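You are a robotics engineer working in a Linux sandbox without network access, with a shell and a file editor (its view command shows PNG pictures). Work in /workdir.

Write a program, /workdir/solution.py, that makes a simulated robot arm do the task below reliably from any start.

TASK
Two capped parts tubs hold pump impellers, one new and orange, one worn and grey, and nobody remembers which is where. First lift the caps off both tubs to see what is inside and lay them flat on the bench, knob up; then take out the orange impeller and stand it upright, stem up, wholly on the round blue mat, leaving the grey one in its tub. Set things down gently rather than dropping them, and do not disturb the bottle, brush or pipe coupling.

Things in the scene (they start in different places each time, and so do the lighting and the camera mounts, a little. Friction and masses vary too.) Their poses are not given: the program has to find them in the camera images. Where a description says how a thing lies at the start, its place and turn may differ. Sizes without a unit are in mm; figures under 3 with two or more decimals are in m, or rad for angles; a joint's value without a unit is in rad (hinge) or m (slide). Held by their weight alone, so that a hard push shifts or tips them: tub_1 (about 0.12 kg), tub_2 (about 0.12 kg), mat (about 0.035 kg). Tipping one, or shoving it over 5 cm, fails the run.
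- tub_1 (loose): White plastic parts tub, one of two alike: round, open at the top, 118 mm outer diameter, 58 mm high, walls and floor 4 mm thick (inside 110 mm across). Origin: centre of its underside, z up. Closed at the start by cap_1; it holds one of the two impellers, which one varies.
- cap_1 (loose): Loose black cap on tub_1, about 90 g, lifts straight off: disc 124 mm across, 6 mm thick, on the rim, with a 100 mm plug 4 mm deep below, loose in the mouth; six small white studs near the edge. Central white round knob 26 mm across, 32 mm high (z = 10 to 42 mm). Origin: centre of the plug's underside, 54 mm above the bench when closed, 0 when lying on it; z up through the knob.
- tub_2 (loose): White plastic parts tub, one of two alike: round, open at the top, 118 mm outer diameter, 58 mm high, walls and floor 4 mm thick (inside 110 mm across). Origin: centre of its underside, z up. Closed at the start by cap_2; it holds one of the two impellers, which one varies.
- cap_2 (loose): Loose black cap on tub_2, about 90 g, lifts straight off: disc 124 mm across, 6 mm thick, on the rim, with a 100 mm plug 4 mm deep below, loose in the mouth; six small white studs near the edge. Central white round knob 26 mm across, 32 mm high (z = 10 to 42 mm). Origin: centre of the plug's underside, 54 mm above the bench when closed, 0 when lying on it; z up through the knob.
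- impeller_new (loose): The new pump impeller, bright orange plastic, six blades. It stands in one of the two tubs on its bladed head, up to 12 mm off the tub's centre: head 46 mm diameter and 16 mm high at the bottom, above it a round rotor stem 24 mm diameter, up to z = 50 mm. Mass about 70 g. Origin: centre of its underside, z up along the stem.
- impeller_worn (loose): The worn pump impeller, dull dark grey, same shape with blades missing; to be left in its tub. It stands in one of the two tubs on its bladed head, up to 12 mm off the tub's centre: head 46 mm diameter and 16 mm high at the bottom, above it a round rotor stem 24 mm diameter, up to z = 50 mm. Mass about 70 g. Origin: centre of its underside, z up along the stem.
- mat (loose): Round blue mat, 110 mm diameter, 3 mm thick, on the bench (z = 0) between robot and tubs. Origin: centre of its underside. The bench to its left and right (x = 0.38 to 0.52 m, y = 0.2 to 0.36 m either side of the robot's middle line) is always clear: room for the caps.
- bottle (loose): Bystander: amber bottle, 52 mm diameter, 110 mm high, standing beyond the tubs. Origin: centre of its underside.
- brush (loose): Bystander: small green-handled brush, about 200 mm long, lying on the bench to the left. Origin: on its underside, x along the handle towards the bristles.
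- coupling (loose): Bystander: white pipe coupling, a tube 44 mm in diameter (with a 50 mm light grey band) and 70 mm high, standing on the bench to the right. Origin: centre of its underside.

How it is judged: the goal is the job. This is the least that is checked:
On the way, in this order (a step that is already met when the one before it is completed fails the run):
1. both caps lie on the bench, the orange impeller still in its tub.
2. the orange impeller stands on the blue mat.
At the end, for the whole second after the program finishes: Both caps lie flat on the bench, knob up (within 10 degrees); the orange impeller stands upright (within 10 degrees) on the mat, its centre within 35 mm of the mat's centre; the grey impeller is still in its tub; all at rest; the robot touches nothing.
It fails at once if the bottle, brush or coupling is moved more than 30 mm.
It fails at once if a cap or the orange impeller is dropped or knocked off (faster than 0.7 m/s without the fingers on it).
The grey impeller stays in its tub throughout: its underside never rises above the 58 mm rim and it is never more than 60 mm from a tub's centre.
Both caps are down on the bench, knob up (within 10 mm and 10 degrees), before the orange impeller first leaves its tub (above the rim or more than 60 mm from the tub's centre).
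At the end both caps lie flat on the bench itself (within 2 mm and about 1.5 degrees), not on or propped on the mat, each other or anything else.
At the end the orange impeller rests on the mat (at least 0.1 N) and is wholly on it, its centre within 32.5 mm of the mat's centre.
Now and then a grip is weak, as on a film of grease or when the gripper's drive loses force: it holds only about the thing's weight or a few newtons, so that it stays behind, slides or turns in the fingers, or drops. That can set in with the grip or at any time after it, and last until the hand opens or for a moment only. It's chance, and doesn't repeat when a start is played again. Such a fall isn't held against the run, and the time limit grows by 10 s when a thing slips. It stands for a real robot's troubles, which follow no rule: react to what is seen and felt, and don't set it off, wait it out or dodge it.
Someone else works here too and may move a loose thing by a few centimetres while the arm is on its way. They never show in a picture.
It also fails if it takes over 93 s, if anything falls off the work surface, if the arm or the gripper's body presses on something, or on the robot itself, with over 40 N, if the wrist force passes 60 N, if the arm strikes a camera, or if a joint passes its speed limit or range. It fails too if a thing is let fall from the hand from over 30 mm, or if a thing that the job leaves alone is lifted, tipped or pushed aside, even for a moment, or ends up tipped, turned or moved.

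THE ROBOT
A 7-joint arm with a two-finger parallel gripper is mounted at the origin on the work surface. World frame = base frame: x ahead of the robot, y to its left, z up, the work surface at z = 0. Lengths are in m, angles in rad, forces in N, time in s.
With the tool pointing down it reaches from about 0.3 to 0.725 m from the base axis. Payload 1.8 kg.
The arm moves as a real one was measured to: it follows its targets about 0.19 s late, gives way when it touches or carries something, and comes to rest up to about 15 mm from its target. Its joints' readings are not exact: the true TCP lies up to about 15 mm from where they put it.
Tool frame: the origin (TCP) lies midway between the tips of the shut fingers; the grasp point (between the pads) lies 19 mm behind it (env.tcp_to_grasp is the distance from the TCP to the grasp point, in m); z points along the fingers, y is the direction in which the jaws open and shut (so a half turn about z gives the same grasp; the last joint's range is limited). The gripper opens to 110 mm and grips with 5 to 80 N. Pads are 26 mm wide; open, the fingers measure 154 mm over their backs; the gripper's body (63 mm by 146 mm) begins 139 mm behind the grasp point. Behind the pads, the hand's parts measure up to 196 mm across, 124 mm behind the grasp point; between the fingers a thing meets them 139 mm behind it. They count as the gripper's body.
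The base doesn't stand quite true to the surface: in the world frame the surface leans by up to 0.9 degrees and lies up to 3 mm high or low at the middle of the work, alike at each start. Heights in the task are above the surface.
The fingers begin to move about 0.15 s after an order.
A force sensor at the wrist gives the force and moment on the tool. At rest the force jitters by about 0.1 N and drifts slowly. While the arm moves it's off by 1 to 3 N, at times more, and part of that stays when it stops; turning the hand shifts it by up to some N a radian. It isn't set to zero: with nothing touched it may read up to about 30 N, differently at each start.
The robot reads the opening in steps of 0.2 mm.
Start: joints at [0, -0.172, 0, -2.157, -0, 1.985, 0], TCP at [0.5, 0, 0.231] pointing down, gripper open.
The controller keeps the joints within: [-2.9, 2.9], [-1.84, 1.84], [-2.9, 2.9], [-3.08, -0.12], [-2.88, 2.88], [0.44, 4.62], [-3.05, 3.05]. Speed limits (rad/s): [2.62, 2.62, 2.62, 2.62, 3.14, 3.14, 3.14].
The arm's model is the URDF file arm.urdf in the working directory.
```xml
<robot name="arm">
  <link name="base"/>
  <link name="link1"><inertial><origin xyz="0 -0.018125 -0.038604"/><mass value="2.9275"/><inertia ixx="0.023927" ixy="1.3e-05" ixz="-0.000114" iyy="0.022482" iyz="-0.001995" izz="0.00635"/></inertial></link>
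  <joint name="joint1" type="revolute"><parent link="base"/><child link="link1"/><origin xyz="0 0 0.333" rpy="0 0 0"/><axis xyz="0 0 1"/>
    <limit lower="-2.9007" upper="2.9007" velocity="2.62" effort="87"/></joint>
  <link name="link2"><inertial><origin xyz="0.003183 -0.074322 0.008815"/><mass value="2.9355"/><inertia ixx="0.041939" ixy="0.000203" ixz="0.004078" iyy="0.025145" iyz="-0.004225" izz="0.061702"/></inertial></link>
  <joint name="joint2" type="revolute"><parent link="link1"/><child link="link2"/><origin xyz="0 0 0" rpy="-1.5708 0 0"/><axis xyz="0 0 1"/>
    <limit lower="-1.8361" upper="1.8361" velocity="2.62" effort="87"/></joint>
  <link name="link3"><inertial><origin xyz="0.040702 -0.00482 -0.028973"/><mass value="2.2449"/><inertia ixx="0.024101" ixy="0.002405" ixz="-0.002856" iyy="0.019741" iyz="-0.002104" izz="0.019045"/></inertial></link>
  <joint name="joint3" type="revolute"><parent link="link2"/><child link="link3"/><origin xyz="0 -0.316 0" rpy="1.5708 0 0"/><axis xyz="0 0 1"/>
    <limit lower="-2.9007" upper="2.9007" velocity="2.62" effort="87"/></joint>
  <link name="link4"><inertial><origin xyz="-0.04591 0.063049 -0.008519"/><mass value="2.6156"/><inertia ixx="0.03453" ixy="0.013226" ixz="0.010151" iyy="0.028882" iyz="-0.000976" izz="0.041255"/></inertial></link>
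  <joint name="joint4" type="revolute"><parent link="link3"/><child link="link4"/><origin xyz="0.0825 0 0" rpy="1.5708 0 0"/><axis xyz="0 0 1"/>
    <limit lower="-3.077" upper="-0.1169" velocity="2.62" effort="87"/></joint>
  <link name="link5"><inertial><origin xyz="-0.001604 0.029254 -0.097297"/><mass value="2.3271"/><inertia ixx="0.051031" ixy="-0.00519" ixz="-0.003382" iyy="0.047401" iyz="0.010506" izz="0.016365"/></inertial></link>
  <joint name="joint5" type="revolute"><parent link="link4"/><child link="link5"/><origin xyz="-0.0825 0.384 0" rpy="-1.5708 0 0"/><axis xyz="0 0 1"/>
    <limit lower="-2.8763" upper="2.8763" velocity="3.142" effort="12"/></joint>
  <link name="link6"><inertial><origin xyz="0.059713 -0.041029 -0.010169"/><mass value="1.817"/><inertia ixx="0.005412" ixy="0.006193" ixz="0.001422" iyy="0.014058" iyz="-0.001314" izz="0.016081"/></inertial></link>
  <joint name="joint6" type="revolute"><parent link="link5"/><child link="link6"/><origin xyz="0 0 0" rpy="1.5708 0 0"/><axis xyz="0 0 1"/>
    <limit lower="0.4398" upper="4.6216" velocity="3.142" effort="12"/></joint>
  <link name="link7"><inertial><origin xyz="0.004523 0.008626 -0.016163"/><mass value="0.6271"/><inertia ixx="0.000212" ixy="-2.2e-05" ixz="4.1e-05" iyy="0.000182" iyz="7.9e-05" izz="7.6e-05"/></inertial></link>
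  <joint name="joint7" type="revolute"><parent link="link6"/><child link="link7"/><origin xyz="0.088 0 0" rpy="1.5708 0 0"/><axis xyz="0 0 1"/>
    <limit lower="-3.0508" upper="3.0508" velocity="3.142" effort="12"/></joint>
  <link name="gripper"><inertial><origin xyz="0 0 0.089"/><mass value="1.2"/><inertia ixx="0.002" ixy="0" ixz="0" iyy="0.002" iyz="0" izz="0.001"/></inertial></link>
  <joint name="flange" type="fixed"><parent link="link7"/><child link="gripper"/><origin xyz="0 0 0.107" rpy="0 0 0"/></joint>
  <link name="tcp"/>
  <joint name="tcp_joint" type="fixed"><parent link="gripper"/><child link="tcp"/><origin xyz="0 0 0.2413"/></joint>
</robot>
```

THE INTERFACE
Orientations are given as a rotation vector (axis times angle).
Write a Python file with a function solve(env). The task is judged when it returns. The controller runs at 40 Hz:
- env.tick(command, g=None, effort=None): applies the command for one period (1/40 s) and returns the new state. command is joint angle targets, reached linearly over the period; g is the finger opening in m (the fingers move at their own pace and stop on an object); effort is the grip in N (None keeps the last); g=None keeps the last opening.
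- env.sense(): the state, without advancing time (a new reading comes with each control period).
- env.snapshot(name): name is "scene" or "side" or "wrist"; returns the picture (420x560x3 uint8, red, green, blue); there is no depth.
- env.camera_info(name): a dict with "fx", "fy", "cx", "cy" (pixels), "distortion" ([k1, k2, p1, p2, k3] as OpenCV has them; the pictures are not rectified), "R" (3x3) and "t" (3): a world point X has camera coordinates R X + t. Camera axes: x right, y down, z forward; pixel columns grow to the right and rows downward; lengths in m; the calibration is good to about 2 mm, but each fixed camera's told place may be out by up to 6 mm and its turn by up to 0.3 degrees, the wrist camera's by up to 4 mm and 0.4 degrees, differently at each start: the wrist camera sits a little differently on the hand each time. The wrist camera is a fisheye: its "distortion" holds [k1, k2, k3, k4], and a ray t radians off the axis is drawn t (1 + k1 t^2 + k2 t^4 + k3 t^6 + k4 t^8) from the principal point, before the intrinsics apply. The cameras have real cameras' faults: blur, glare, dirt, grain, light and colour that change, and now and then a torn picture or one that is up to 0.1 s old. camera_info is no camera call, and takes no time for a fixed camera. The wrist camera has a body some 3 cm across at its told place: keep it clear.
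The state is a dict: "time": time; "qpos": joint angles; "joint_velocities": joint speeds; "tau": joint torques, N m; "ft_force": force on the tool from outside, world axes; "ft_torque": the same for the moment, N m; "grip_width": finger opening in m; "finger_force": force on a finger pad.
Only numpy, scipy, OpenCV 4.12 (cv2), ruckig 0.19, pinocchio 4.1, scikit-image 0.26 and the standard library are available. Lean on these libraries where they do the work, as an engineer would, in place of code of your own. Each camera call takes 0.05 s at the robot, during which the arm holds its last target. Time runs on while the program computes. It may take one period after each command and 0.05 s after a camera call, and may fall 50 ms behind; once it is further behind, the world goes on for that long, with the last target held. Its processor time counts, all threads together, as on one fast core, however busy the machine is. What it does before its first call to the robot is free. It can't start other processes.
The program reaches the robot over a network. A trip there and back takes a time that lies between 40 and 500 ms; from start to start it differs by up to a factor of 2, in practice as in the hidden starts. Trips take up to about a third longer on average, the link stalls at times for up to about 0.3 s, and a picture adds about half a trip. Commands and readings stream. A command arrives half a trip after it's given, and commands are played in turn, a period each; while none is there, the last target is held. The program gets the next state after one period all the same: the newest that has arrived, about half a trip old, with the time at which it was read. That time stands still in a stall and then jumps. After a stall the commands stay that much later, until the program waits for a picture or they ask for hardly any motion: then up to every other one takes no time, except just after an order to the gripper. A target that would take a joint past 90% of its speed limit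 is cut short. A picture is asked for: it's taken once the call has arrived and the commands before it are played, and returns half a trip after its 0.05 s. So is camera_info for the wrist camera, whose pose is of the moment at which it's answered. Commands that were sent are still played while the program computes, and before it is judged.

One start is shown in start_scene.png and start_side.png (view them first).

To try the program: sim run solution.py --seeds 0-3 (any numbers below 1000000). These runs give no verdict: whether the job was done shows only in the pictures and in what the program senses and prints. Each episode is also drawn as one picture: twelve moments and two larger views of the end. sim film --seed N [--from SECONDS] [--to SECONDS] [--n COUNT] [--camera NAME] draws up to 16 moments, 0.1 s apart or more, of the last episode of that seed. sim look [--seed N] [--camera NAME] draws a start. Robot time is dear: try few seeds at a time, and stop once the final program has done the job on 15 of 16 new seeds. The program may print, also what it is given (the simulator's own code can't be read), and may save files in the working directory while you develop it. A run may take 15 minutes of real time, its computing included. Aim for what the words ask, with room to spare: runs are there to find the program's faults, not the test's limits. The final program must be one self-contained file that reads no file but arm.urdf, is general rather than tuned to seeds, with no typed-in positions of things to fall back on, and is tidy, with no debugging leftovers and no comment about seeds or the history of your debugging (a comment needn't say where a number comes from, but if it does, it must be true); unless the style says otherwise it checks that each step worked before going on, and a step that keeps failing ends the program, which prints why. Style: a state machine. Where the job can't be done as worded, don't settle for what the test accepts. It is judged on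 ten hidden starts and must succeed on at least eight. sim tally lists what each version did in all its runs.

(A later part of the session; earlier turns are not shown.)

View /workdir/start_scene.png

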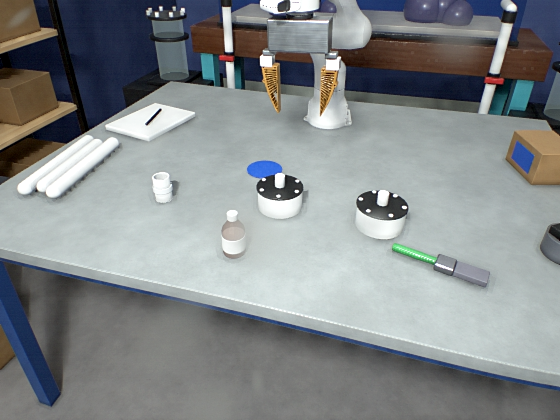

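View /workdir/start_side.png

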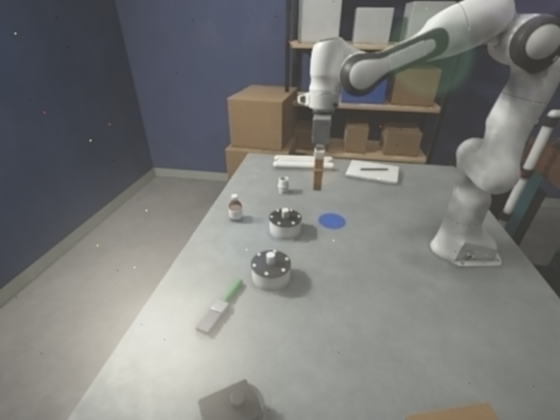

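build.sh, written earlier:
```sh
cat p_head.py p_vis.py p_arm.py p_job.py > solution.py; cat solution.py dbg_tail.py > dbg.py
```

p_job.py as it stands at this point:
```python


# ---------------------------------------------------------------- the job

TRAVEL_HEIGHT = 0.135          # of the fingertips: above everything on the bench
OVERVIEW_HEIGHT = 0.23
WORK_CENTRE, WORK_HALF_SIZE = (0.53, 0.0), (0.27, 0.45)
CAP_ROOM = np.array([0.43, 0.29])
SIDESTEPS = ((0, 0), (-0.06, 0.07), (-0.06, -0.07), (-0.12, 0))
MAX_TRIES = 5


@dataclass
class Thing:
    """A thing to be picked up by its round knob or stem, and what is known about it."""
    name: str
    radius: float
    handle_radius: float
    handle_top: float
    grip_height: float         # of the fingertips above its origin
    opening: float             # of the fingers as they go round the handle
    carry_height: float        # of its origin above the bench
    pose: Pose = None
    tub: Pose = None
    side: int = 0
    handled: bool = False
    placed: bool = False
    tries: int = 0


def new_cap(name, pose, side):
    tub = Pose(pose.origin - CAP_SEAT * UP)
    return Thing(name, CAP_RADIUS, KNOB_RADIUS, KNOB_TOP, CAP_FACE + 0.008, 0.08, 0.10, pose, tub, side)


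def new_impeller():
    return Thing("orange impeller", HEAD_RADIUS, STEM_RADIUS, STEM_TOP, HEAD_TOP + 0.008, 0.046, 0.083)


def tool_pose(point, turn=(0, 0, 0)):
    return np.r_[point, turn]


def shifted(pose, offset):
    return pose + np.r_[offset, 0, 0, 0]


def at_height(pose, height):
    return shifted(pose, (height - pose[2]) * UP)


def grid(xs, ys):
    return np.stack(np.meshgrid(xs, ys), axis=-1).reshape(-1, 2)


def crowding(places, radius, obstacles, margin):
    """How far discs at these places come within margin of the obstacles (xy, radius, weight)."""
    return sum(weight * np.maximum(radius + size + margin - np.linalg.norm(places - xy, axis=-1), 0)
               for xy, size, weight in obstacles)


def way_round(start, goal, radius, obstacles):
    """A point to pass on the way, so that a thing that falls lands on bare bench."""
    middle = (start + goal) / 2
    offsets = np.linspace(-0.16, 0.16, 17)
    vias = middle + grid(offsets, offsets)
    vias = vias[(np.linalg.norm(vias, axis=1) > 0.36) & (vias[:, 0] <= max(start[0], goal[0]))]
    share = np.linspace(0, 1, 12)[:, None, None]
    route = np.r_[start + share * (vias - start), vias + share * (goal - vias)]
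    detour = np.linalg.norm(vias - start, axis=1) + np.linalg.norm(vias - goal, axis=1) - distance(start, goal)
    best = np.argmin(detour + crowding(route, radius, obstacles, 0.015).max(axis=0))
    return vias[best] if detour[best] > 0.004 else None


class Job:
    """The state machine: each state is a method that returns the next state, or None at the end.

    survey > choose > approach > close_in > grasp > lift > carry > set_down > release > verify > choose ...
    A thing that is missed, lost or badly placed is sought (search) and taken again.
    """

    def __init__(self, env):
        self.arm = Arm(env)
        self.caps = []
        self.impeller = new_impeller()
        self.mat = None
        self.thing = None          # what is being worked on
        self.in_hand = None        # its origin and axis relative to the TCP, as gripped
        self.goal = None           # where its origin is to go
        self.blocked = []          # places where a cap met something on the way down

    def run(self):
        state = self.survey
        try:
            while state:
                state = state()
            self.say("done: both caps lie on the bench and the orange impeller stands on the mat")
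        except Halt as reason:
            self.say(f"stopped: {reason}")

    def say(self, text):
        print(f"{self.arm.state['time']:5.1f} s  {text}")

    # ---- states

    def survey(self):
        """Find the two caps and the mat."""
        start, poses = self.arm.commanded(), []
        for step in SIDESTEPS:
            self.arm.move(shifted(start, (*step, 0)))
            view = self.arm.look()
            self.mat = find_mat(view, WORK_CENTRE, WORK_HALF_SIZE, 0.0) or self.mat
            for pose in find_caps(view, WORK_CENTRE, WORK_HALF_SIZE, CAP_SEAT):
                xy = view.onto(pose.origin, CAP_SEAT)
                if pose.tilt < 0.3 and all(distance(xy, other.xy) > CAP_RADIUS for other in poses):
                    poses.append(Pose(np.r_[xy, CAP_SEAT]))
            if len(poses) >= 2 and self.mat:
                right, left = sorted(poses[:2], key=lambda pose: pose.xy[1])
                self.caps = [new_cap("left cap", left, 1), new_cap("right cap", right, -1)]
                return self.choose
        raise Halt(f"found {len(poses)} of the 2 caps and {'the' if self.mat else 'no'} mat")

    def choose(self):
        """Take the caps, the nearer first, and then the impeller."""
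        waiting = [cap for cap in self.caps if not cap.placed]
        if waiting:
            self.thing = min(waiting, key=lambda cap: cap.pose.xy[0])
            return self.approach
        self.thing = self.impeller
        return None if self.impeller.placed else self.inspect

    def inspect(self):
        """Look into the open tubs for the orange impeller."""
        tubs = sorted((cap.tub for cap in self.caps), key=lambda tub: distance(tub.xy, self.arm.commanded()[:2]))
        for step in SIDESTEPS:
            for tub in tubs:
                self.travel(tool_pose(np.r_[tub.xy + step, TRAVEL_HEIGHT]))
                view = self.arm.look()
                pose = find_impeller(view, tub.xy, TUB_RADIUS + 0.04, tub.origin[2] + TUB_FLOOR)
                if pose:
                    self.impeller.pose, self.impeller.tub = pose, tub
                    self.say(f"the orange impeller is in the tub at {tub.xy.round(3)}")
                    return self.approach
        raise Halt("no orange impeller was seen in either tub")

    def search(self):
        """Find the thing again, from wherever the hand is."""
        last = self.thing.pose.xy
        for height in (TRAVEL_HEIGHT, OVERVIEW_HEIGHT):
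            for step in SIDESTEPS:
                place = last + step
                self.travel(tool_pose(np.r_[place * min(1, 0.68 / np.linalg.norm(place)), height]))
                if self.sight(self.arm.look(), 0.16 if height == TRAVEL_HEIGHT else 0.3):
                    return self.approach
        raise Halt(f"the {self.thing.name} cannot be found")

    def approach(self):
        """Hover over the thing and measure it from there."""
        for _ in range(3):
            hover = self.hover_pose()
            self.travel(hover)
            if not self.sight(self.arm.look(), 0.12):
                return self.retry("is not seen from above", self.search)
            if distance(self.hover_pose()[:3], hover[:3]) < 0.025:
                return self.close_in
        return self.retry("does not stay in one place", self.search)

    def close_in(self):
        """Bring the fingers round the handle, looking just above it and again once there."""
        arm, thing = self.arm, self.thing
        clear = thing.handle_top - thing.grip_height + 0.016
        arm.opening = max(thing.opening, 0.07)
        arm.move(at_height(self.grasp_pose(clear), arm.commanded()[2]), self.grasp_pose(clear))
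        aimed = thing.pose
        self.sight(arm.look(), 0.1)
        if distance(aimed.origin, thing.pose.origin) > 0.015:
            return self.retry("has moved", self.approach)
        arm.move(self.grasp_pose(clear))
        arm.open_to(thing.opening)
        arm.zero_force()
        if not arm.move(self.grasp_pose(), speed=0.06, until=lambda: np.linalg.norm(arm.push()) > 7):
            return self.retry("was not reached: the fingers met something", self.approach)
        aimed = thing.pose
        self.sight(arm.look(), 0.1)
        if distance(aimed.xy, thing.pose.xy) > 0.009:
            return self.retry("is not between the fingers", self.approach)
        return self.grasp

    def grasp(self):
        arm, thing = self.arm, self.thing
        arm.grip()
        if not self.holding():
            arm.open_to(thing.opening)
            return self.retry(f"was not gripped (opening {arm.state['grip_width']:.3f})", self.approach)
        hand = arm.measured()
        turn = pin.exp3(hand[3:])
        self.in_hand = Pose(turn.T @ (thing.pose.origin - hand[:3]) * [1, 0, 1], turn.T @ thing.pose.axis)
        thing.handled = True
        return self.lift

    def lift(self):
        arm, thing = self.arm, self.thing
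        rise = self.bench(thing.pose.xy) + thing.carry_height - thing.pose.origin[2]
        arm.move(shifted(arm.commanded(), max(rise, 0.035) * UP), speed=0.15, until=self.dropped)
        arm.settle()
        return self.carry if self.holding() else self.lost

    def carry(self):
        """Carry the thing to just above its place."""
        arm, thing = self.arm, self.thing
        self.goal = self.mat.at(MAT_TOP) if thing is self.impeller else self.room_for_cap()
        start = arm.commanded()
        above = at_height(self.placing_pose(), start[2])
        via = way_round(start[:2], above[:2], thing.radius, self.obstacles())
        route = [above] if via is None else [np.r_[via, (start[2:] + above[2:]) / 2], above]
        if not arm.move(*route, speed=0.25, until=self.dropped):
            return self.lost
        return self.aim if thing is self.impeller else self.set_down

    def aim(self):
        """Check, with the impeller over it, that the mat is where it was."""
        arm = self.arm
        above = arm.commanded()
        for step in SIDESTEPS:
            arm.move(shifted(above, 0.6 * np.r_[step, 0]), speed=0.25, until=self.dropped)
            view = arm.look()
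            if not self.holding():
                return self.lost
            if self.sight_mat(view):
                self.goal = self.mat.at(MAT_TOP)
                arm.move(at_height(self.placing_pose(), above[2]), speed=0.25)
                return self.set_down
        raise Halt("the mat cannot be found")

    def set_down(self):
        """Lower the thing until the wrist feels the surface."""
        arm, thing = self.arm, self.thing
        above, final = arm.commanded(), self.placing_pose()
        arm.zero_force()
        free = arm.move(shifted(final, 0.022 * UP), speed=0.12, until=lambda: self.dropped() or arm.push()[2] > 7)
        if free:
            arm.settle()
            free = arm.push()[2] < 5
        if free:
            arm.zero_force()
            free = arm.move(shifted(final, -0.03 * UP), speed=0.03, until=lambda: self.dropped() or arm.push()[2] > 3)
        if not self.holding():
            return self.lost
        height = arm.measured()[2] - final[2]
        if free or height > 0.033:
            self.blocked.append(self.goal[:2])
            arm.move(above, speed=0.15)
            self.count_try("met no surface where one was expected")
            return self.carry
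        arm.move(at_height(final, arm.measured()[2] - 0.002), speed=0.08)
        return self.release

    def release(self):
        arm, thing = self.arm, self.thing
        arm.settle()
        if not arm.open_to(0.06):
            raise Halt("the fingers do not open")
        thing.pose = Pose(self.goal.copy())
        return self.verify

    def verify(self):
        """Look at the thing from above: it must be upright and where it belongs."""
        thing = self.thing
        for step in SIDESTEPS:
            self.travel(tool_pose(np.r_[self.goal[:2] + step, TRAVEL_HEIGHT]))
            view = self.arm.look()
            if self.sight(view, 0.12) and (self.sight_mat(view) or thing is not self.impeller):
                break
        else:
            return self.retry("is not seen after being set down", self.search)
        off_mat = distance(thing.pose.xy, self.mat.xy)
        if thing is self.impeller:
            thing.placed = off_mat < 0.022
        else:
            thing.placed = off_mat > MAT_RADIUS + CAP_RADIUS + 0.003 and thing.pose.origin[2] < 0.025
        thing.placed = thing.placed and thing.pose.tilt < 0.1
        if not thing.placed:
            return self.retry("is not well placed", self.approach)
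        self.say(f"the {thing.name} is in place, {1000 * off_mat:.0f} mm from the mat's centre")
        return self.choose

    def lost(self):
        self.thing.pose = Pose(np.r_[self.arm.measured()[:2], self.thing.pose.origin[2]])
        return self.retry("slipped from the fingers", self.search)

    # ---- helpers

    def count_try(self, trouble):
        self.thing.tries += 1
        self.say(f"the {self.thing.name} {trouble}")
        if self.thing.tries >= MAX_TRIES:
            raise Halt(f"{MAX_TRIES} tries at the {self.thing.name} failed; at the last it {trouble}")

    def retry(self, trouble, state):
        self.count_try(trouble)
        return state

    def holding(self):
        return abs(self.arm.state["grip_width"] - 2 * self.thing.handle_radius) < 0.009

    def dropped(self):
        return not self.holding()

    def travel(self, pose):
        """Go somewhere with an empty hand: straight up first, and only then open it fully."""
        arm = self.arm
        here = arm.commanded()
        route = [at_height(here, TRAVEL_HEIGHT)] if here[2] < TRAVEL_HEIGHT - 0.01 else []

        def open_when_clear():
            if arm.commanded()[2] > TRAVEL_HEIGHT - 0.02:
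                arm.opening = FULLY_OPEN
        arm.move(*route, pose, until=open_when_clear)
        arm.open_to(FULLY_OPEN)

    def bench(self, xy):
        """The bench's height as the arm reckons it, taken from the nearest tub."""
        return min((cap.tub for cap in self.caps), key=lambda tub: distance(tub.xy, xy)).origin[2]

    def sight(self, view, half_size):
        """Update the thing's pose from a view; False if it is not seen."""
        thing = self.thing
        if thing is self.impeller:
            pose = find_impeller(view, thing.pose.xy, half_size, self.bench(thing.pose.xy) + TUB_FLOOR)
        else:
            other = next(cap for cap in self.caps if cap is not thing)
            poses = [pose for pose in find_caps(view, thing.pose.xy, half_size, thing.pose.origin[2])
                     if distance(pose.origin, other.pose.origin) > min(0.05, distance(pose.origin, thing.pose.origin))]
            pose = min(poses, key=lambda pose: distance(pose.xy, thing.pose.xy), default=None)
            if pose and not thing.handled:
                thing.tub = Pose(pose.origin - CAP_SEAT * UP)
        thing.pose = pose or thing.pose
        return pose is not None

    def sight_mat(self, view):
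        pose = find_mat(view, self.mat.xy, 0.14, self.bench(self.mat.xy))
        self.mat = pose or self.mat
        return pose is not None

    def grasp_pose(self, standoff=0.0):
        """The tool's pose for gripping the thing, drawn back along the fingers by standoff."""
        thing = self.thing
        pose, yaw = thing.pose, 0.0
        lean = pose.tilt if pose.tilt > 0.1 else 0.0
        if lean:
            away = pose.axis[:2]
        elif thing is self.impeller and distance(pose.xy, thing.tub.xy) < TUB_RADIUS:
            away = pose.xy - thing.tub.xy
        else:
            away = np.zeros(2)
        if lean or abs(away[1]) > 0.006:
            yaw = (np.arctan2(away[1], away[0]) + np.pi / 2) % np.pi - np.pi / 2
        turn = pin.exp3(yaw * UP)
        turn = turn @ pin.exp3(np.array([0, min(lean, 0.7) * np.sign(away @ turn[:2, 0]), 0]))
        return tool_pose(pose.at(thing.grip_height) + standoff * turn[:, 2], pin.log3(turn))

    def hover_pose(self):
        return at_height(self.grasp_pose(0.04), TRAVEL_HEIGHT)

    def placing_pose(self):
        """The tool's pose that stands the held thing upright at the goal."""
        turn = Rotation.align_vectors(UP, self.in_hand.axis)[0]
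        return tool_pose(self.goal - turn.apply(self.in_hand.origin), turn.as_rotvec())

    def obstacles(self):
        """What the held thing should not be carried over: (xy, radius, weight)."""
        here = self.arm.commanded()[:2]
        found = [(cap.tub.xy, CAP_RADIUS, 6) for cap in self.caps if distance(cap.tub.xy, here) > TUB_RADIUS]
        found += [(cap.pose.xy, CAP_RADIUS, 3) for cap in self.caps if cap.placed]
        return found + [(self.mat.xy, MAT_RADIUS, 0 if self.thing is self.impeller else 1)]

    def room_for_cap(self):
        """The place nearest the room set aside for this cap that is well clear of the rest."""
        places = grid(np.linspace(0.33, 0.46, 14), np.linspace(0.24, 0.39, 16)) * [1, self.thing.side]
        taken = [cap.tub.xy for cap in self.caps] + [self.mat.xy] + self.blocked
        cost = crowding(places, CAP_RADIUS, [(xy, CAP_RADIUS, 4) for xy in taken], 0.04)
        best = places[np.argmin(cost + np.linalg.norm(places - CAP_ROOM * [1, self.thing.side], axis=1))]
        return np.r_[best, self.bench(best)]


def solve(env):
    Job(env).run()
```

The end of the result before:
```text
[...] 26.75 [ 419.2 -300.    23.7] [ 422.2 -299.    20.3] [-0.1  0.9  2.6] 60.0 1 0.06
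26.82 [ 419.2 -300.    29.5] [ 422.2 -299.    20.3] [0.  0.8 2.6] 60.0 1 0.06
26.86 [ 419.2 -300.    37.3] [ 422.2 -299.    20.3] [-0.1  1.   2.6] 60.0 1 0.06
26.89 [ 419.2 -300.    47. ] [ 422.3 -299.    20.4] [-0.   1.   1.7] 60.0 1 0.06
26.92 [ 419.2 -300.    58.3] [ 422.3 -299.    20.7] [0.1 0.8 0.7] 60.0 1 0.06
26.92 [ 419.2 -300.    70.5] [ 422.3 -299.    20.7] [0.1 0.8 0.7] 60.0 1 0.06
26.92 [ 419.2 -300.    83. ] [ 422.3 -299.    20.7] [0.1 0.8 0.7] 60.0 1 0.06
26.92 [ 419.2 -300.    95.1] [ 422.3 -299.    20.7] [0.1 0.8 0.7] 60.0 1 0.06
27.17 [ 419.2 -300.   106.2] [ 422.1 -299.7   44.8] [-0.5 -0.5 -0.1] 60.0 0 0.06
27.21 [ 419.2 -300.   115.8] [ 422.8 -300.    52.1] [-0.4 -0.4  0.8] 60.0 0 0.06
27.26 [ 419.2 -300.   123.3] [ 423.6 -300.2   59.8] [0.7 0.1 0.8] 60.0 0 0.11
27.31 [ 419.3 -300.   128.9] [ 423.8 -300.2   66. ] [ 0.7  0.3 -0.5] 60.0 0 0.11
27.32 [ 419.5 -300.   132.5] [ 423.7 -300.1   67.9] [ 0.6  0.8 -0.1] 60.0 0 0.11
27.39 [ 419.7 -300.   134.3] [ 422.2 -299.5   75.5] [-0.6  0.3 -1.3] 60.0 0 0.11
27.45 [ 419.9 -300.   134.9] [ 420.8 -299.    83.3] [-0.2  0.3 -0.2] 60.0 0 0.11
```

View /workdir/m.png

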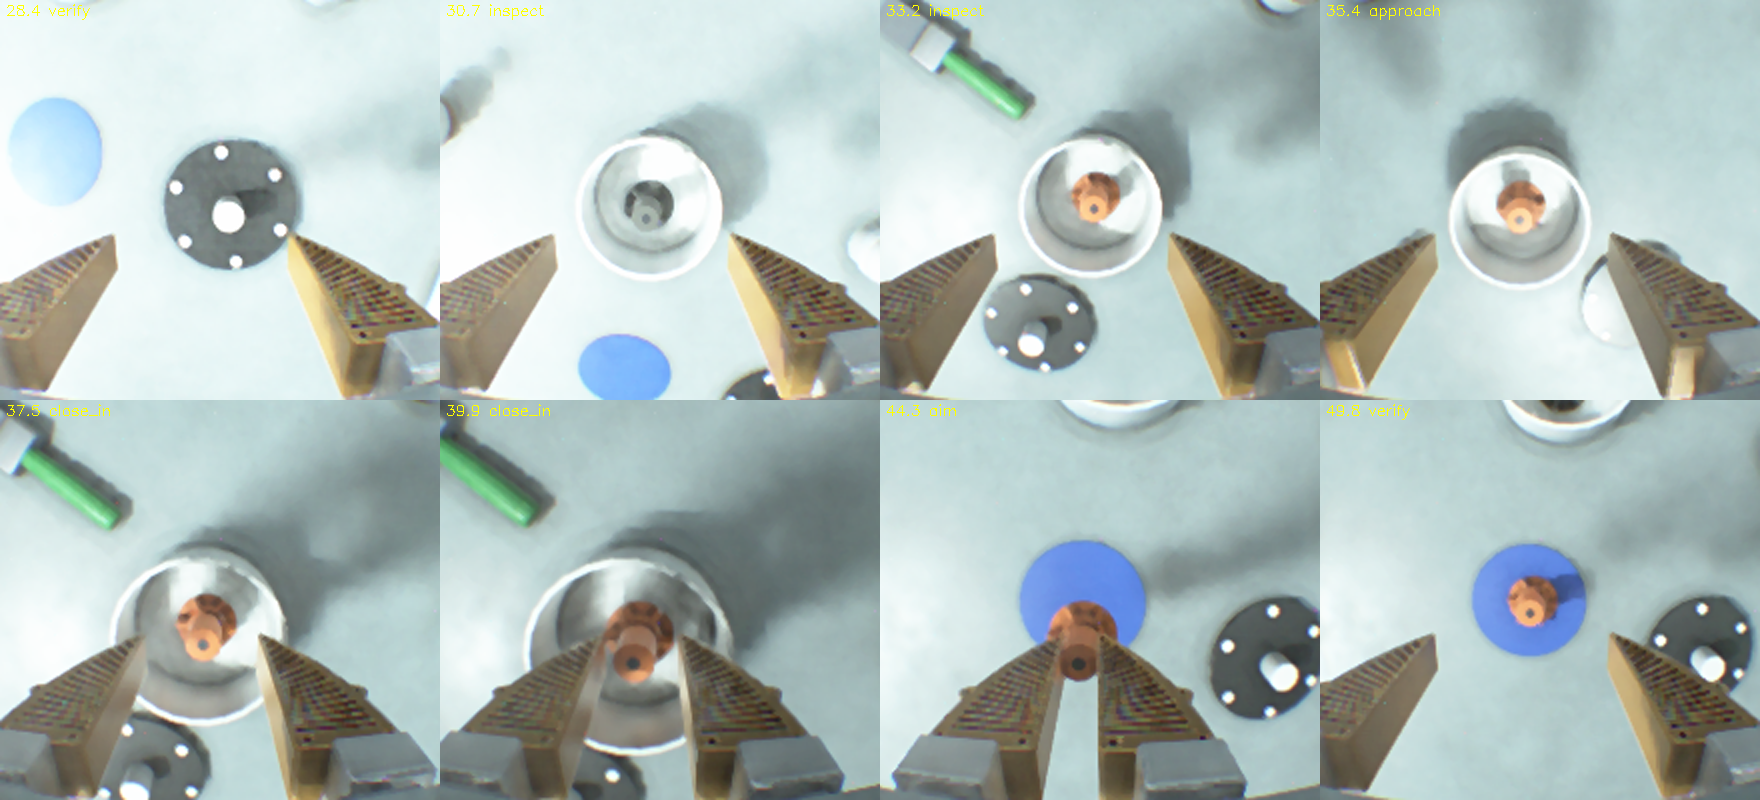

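```bash
cd /workdir; python3 - <<'E'
s=open('p_job.py').read()
s=s.replace('''        self.in_hand = None ''','''        self.turn = np.eye(3)      # the hand's turn for gripping it
        self.in_hand = None ''')
s=s.replace('''        for _ in range(3):
            hover = self.hover_pose()
            self.travel(hover)
            if not self.sight(self.arm.look(), 0.12):
                return self.retry("is not seen from above", self.search)
            if distance(self.hover_pose()[:3], hover[:3]) < 0.025:
                return self.close_in
''','''        for _ in range(3):
            aimed, self.turn = self.thing.pose, self.grip_turn()
            self.travel(at_height(self.grasp_pose(0.04), TRAVEL_HEIGHT))
            if not self.sight(self.arm.look(), 0.12):
                return self.retry("is not seen from above", self.search)
            if distance(aimed.xy, self.thing.pose.xy) < 0.025 and distance(aimed.axis, self.thing.pose.axis) < 0.2:
                return self.close_in
''')
s=s.replace('''            return self.retry("is not between the fingers", self.approach)
''','''            return self.retry("is not between the fingers", self.approach)
        arm.move(at_height(self.grasp_pose(), arm.commanded()[2]), speed=0.03)
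''')
a=s.index("    def grasp_pose"); b=s.index("    def placing_pose")
s=s[:a]+'''    def grip_turn(self):
        """Turn the jaws across a thing's lean, or across its offset from the middle of its tub."""
        thing = self.thing
        pose, away, yaw = thing.pose, np.zeros(2), 0.0
        lean = pose.tilt if pose.tilt > 0.1 else 0.0
        if lean:
            away = pose.axis[:2]
        elif thing is self.impeller and distance(pose.xy, thing.tub.xy) < TUB_RADIUS:
            away = pose.xy - thing.tub.xy
        if lean or abs(away[1]) > 0.006:
            yaw = (np.arctan2(away[1], away[0]) + np.pi / 2) % np.pi - np.pi / 2
        turn = pin.exp3(yaw * UP)
        return turn @ pin.exp3(np.array([0, min(lean, 0.7) * np.sign(away @ turn[:2, 0]), 0]))

    def grasp_pose(self, standoff=0.0):
        """The tool's pose for gripping the thing, drawn back along the fingers by standoff."""
        point = self.thing.pose.at(self.thing.grip_height) + standoff * self.turn[:, 2]
        return tool_pose(point, pin.log3(self.turn))

'''+s[b:]
s=s.replace("arm.measured()[2] - 0.002)","arm.measured()[2] - 0.001)")
s=s.replace("if not arm.open_to(0.06):","if not arm.open_to(2 * thing.handle_radius + 0.014):")
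s=s.replace("shifted(above, 0.6 * np.r_[step, 0])","shifted(above, (*step, 0))")
open('p_job.py','w').write(s)
E
sh build.sh
cat > mkdrop.py <<'E'
import sys
# plan: list of (thing substring, state, distance travelled sideways before letting go)
open('drop.py','w').write(open('dbg.py').read()+f'''
VERBOSE=False
PLAN={sys.argv[1]}
def HOOK(job,n):
    arm=job.arm
    if n=='carry' and PLAN and PLAN[0][0] in job.thing.name:
        _,d=PLAN.pop(0); p0=arm.measured()[:2]; t0=arm.tick; k=[0]
        def tick():
            if k[0]<14 and (k[0] or distance(arm.commanded()[:2],p0)>=d):
                k[0]+=1; arm.opening=0.034 if k[0]<14 else 0.0
                if k[0]==1: print('TEST: letting go at',arm.state['time'])
            t0()
        arm.tick=tick
''')
E
python3 mkdrop.py "[('cap',0.02),('imp',0.07)]"; sim run drop.py --seeds 4-5
```

```text
seed 4: ran (64.74 s, 0.21 s of it while the program computed)
  peaks (forces smoothed over 0.04 s; joint_speed as a share of its limit): {'wrist_N': 8.01, 'joint_speed': 0.48}
  printed:
    TEST: letting go at 7.6083
      8.4 s  the left cap slipped from the fingers
     22.4 s  the left cap is in place, 306 mm from the mat's centre
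     36.1 s  the right cap is in place, 404 mm from the mat's centre
     40.1 s  the orange impeller is in the tub at [0.525 0.244]
    TEST: letting go at 47.975
     48.6 s  the orange impeller slipped from the fingers
     63.3 s  the orange impeller is in place, 4 mm from the mat's centre
     63.3 s  done: both caps lie on the bench and the orange impeller stands on the mat
    d/run_1799214519879503230.pkl
seed 5: ran (65.58 s, 0.21 s of it while the program computed)
  peaks (forces smoothed over 0.04 s; joint_speed as a share of its limit): {'wrist_N': 9.32, 'joint_speed': 0.33}
  printed:
    TEST: letting go at 7.75
      8.6 s  the right cap slipped from the fingers
     22.5 s  the right cap is in place, 418 mm from the mat's centre
     36.8 s  the left cap is in place, 145 mm from the mat's centre
     40.6 s  the orange impeller is in the tub at [ 0.603 -0.172]
    TEST: letting go at 47.5417
     48.5 s  the orange impeller slipped from the fingers
     64.1 s  the orange impeller is in place, 5 mm from the mat's centre
     64.1 s  done: both caps lie on the bench and the orange impeller stands on the mat
    d/run_1799214517262241088.pkl
seed 4 drawn, picture: /workdir/pics/film_10_4.png
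seed 5 drawn, picture: /workdir/pics/film_10_5.png
2 run
```

```bash
cd /workdir; cat > show2.py <<'E'
import pickle,glob,sys,cv2,numpy as np
o=[]
for f in sorted(glob.glob('d/run_*'))[-int(sys.argv[1]):]:
  L=pickle.load(open(f,'rb'))
  for v in L['views']:
    if v['state'] in sys.argv[2].split(',') or v.get('res',1) is None:
        im=cv2.resize(v['im'][110:310,170:390,::-1],None,fx=2,fy=2,interpolation=cv2.INTER_CUBIC); r=v.get('res')
        cv2.putText(im,f"{f[-8:-4]} {v['t']:.1f} {v['state']}",(5,15),0,.5,(0,255,255))
        if r: cv2.putText(im,f"{r[0].round(3)} {np.arccos(r[1][2]):.2f}",(5,35),0,.5,(0,255,255))
        o.append(im)
while len(o)%4:o.append(o[0]*0)
cv2.imwrite('m.png',np.vstack([np.hstack(o[i:i+4]) for i in range(0,len(o),4)]))
E
python3 show2.py 2 search; sim film --seed 4 --from 7.4 --to 9.0 --n 8 --camera side
```

View /workdir/m.png

```text
picture: /workdir/pics/part_0_4.png
```

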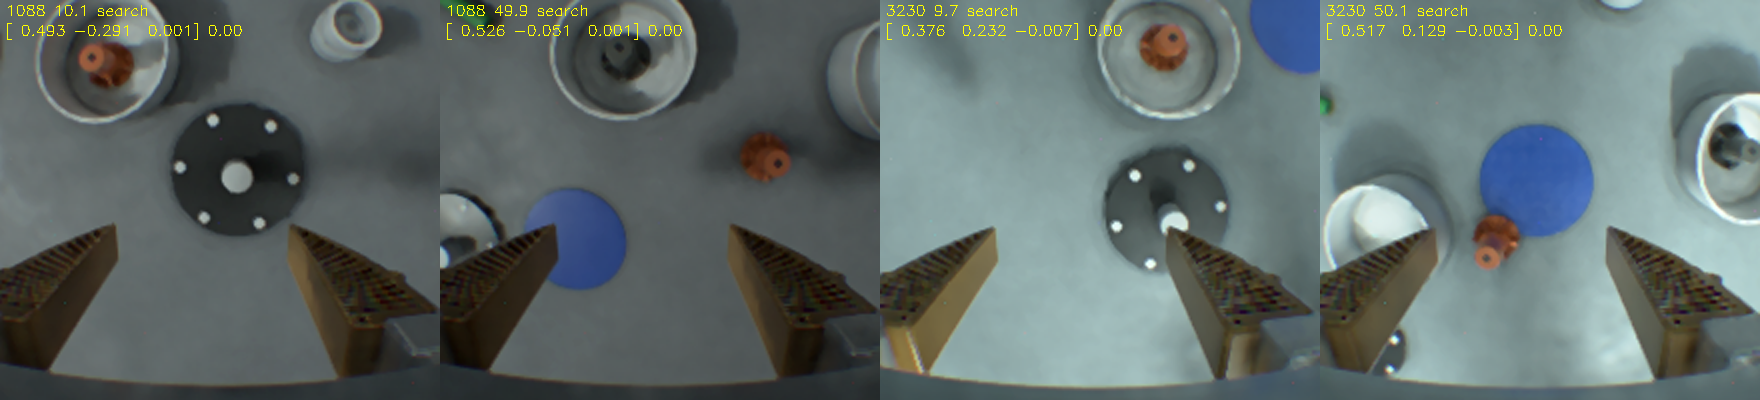

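```bash
cd /workdir; python3 mkdrop.py "[('cap',0.004),('imp',0.004)]"; sim run drop.py --seeds 6-7;  python3 mkdrop.py "[('cap',0.009),('imp',0.009)]"; sim run drop.py --seeds 8-9; python3 show2.py 4 search
```

View /workdir/m.png

```text
seed 6: ran (69.37 s, 0.18 s of it while the program computed)
  peaks (forces smoothed over 0.04 s; joint_speed as a share of its limit): {'wrist_N': 8.92, 'joint_speed': 0.4}
  printed:
    TEST: letting go at 7.6667
      8.5 s  the left cap slipped from the fingers
     23.1 s  the left cap is in place, 380 mm from the mat's centre
     30.6 s  the right cap slipped from the fingers
     44.2 s  the right cap is in place, 240 mm from the mat's centre
     46.0 s  the orange impeller is in the tub at [ 0.576 -0.081]
    TEST: letting go at 54.425
     55.5 s  the orange impeller slipped from the fingers
          57.1 sight search False [ 0.4708 -0.0644  0.0082] tilt 0.00 tcp [ 0.4706 -0.0633  0.1351] err [-0.2  1.1  0.1  2.7 -2.9 -1.1]
          58.6 sight search False [ 0.4708 -0.0644  0.0082] tilt 0.00 tcp [0.4119 0.006  0.1347] err [ 1.   0.4 -0.3 -1.4  0.4  3.7]
          60.2 sight search False [ 0.4708 -0.0644  0.0082] tilt 0.00 tcp [ 0.4103 -0.1327  0.1351] err [-0.6  1.7  0.1  3.  -0.  -2.2]
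          61.6 sight search False [ 0.4708 -0.0644  0.0082] tilt 0.00 tcp [ 0.3519 -0.0649  0.1346] err [ 1.1 -0.5 -0.4 -1.3  0.7  2.9]
          63.3 sight search False [ 0.4708 -0.0644  0.0082] tilt 0.00 tcp [ 0.4706 -0.0652  0.2294] err [-0.3 -0.7 -0.6 -1.6 -1.   3.1]
          64.7 sight search False [ 0.4708 -0.0644  0.0082] tilt 0.00 tcp [0.4119 0.0057 0.2296] err [ 1.   0.1 -0.4 -1.8  0.9  3.5]
          66.5 sight search False [ 0.4708 -0.0644  0.0082] tilt 0.00 tcp [ 0.4101 -0.1329  0.2296] err [-0.7  1.5 -0.4  3.   0.7 -2.2]
          67.9 sight search False [ 0.4708 -0.0644  0.0082] tilt 0.00 tcp [ 0.3519 -0.0645  0.2297] err [ 1.  -0.1 -0.3 -1.9  1.7  3.4]
     67.9 s  stopped: the orange impeller cannot be found
    d/run_1799214611508635078.pkl
seed 7: ran (70.81 s, 0.15 s of it while the program computed)
  peaks (forces smoothed over 0.04 s; joint_speed as a share of its limit): {'wrist_N': 9.97, 'joint_speed': 0.51}
  printed:
    TEST: letting go at 8.1833
      9.2 s  the right cap slipped from the fingers
     25.6 s  the right cap is in place, 442 mm from the mat's centre
     40.7 s  the left cap is in place, 143 mm from the mat's centre
     43.0 s  the orange impeller is in the tub at [0.654 0.001]
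    TEST: letting go at 50.5667
     51.6 s  the orange impeller slipped from the fingers
     69.3 s  the orange impeller is in place, 6 mm from the mat's centre
     69.3 s  done: both caps lie on the bench and the orange impeller stands on the mat
    d/run_1799214603452368746.pkl
seed 6 drawn, picture: /workdir/pics/film_12_6.png
seed 7 drawn, picture: /workdir/pics/film_12_7.png
2 run
seed 8: ran (62.28 s, 0.21 s of it while the program computed)
  peaks (forces smoothed over 0.04 s; joint_speed as a share of its limit): {'wrist_N': 8.54, 'joint_speed': 0.52}; upsets: ['mat was moved 16 mm at 23.8 s']
  printed:
    TEST: letting go at 7.25
      8.1 s  the right cap slipped from the fingers
     22.5 s  the right cap is in place, 348 mm from the mat's centre
     36.0 s  the left cap is in place, 213 mm from the mat's centre
     39.6 s  the orange impeller is in the tub at [ 0.586 -0.143]
    TEST: letting go at 47.75
     48.8 s  the orange impeller slipped from the fingers
          50.5 sight search False [0.4859 0.0013 0.0065] tilt 0.00 tcp [0.4855 0.0025 0.1351] err [-0.4  1.2  0.1  3.1 -2.5 -0.5]
          51.8 sight search False [0.4859 0.0013 0.0065] tilt 0.00 tcp [0.4259 0.0715 0.1349] err [ 0.   0.2 -0.1 -1.6  3.3  3.4]
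          53.5 sight search False [0.4859 0.0013 0.0065] tilt 0.00 tcp [ 0.4249 -0.0675  0.1352] err [-1.   1.2  0.2  2.8  0.7 -2.7]
          54.8 sight search False [0.4859 0.0013 0.0065] tilt 0.00 tcp [0.3667 0.0014 0.1345] err [ 0.8  0.1 -0.5 -1.3  0.7  3.3]
          56.3 sight search False [0.4859 0.0013 0.0065] tilt 0.00 tcp [0.4856 0.0022 0.2294] err [-0.3  0.9 -0.6  2.8 -0.5  2.6]
          57.9 sight search False [0.4859 0.0013 0.0065] tilt 0.00 tcp [0.4267 0.0718 0.2296] err [ 0.8  0.5 -0.4 -1.8  0.6  3.6]
          59.4 sight search False [0.4859 0.0013 0.0065] tilt 0.00 tcp [ 0.4252 -0.0676  0.2296] err [-0.7  1.2 -0.4  2.7  0.1 -2.3]
          60.8 sight search False [0.4859 0.0013 0.0065] tilt 0.00 tcp [0.3669 0.0015 0.2295] err [ 1.   0.2 -0.5 -1.6  1.7  2.9]
     60.8 s  stopped: the orange impeller cannot be found
    d/run_1799214667871346682.pkl
seed 9: ran (68.92 s, 0.23 s of it while the program computed)
  peaks (forces smoothed over 0.04 s; joint_speed as a share of its limit): {'wrist_N': 8.02, 'joint_speed': 0.51}; upsets: ['mat was moved 22 mm at 2.7 s']
  printed:
    TEST: letting go at 7.0417
      8.2 s  the left cap slipped from the fingers
          9.5 sight search False [0.4378 0.2775 0.0535] tilt 0.00 tcp [0.4384 0.2766 0.1354] err [ 0.6 -0.9  0.4 -1.1 -1.4 -2.3]
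          10.8 sight search False [0.4378 0.2775 0.0535] tilt 0.00 tcp [0.3776 0.3474 0.135 ] err [-0.2 -0.1 -0.  -2.5  0.7  2.9]
          12.4 sight search False [0.4378 0.2775 0.0535] tilt 0.00 tcp [0.378  0.2067 0.135 ] err [ 0.2 -0.8 -0.  -3.2  2.7 -1.4]
          13.8 sight search False [0.4378 0.2775 0.0535] tilt 0.00 tcp [0.3179 0.278  0.1345] err [ 0.1  0.6 -0.5 -1.1  0.3  3.4]
     28.9 s  the left cap is in place, 392 mm from the mat's centre
     43.0 s  the right cap is in place, 201 mm from the mat's centre
     46.7 s  the orange impeller is in the tub at [0.588 0.062]
    TEST: letting go at 54.5583
     55.5 s  the orange impeller slipped from the fingers
          57.0 sight search False [ 0.4888 -0.0728  0.0035] tilt 0.00 tcp [ 0.4884 -0.0723  0.1352] err [-0.4  0.5  0.2 -1.9 -2.2  0.1]
          58.6 sight search False [ 0.4888 -0.0728  0.0035] tilt 0.00 tcp [ 0.4279 -0.0033  0.1351] err [-0.9 -0.6  0.1 -1.  -1.   0.8]
          60.1 sight search False [ 0.4888 -0.0728  0.0035] tilt 0.00 tcp [ 0.429  -0.141   0.1351] err [ 0.2  1.8  0.1  2.4 -2.5 -2. ]
          61.5 sight search False [ 0.4888 -0.0728  0.0035] tilt 0.00 tcp [ 0.3696 -0.0735  0.1344] err [ 0.8 -0.8 -0.6 -0.4  0.2  2.7]
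          63.2 sight search False [ 0.4888 -0.0728  0.0035] tilt 0.00 tcp [ 0.4885 -0.0735  0.2294] err [-0.3 -0.7 -0.6 -1.6 -0.8  3.1]
          64.5 sight search False [ 0.4888 -0.0728  0.0035] tilt 0.00 tcp [ 0.4298 -0.0025  0.2297] err [ 1.   0.2 -0.3 -1.9  0.8  3.6]
          66.0 sight search False [ 0.4888 -0.0728  0.0035] tilt 0.00 tcp [ 0.4281 -0.1412  0.2297] err [-0.7  1.6 -0.3  3.   0.3 -2. ]
          67.5 sight search False [ 0.4888 -0.0728  0.0035] tilt 0.00 tcp [ 0.3698 -0.0729  0.2296] err [ 1.  -0.1 -0.4 -1.7  1.6  3.1]
     67.5 s  stopped: the orange impeller cannot be found
    d/run_1799214670048439429.pkl
seed 8 drawn, picture: /workdir/pics/film_14_8.png
seed 9 drawn, picture: /workdir/pics/film_14_9.png
2 run
```

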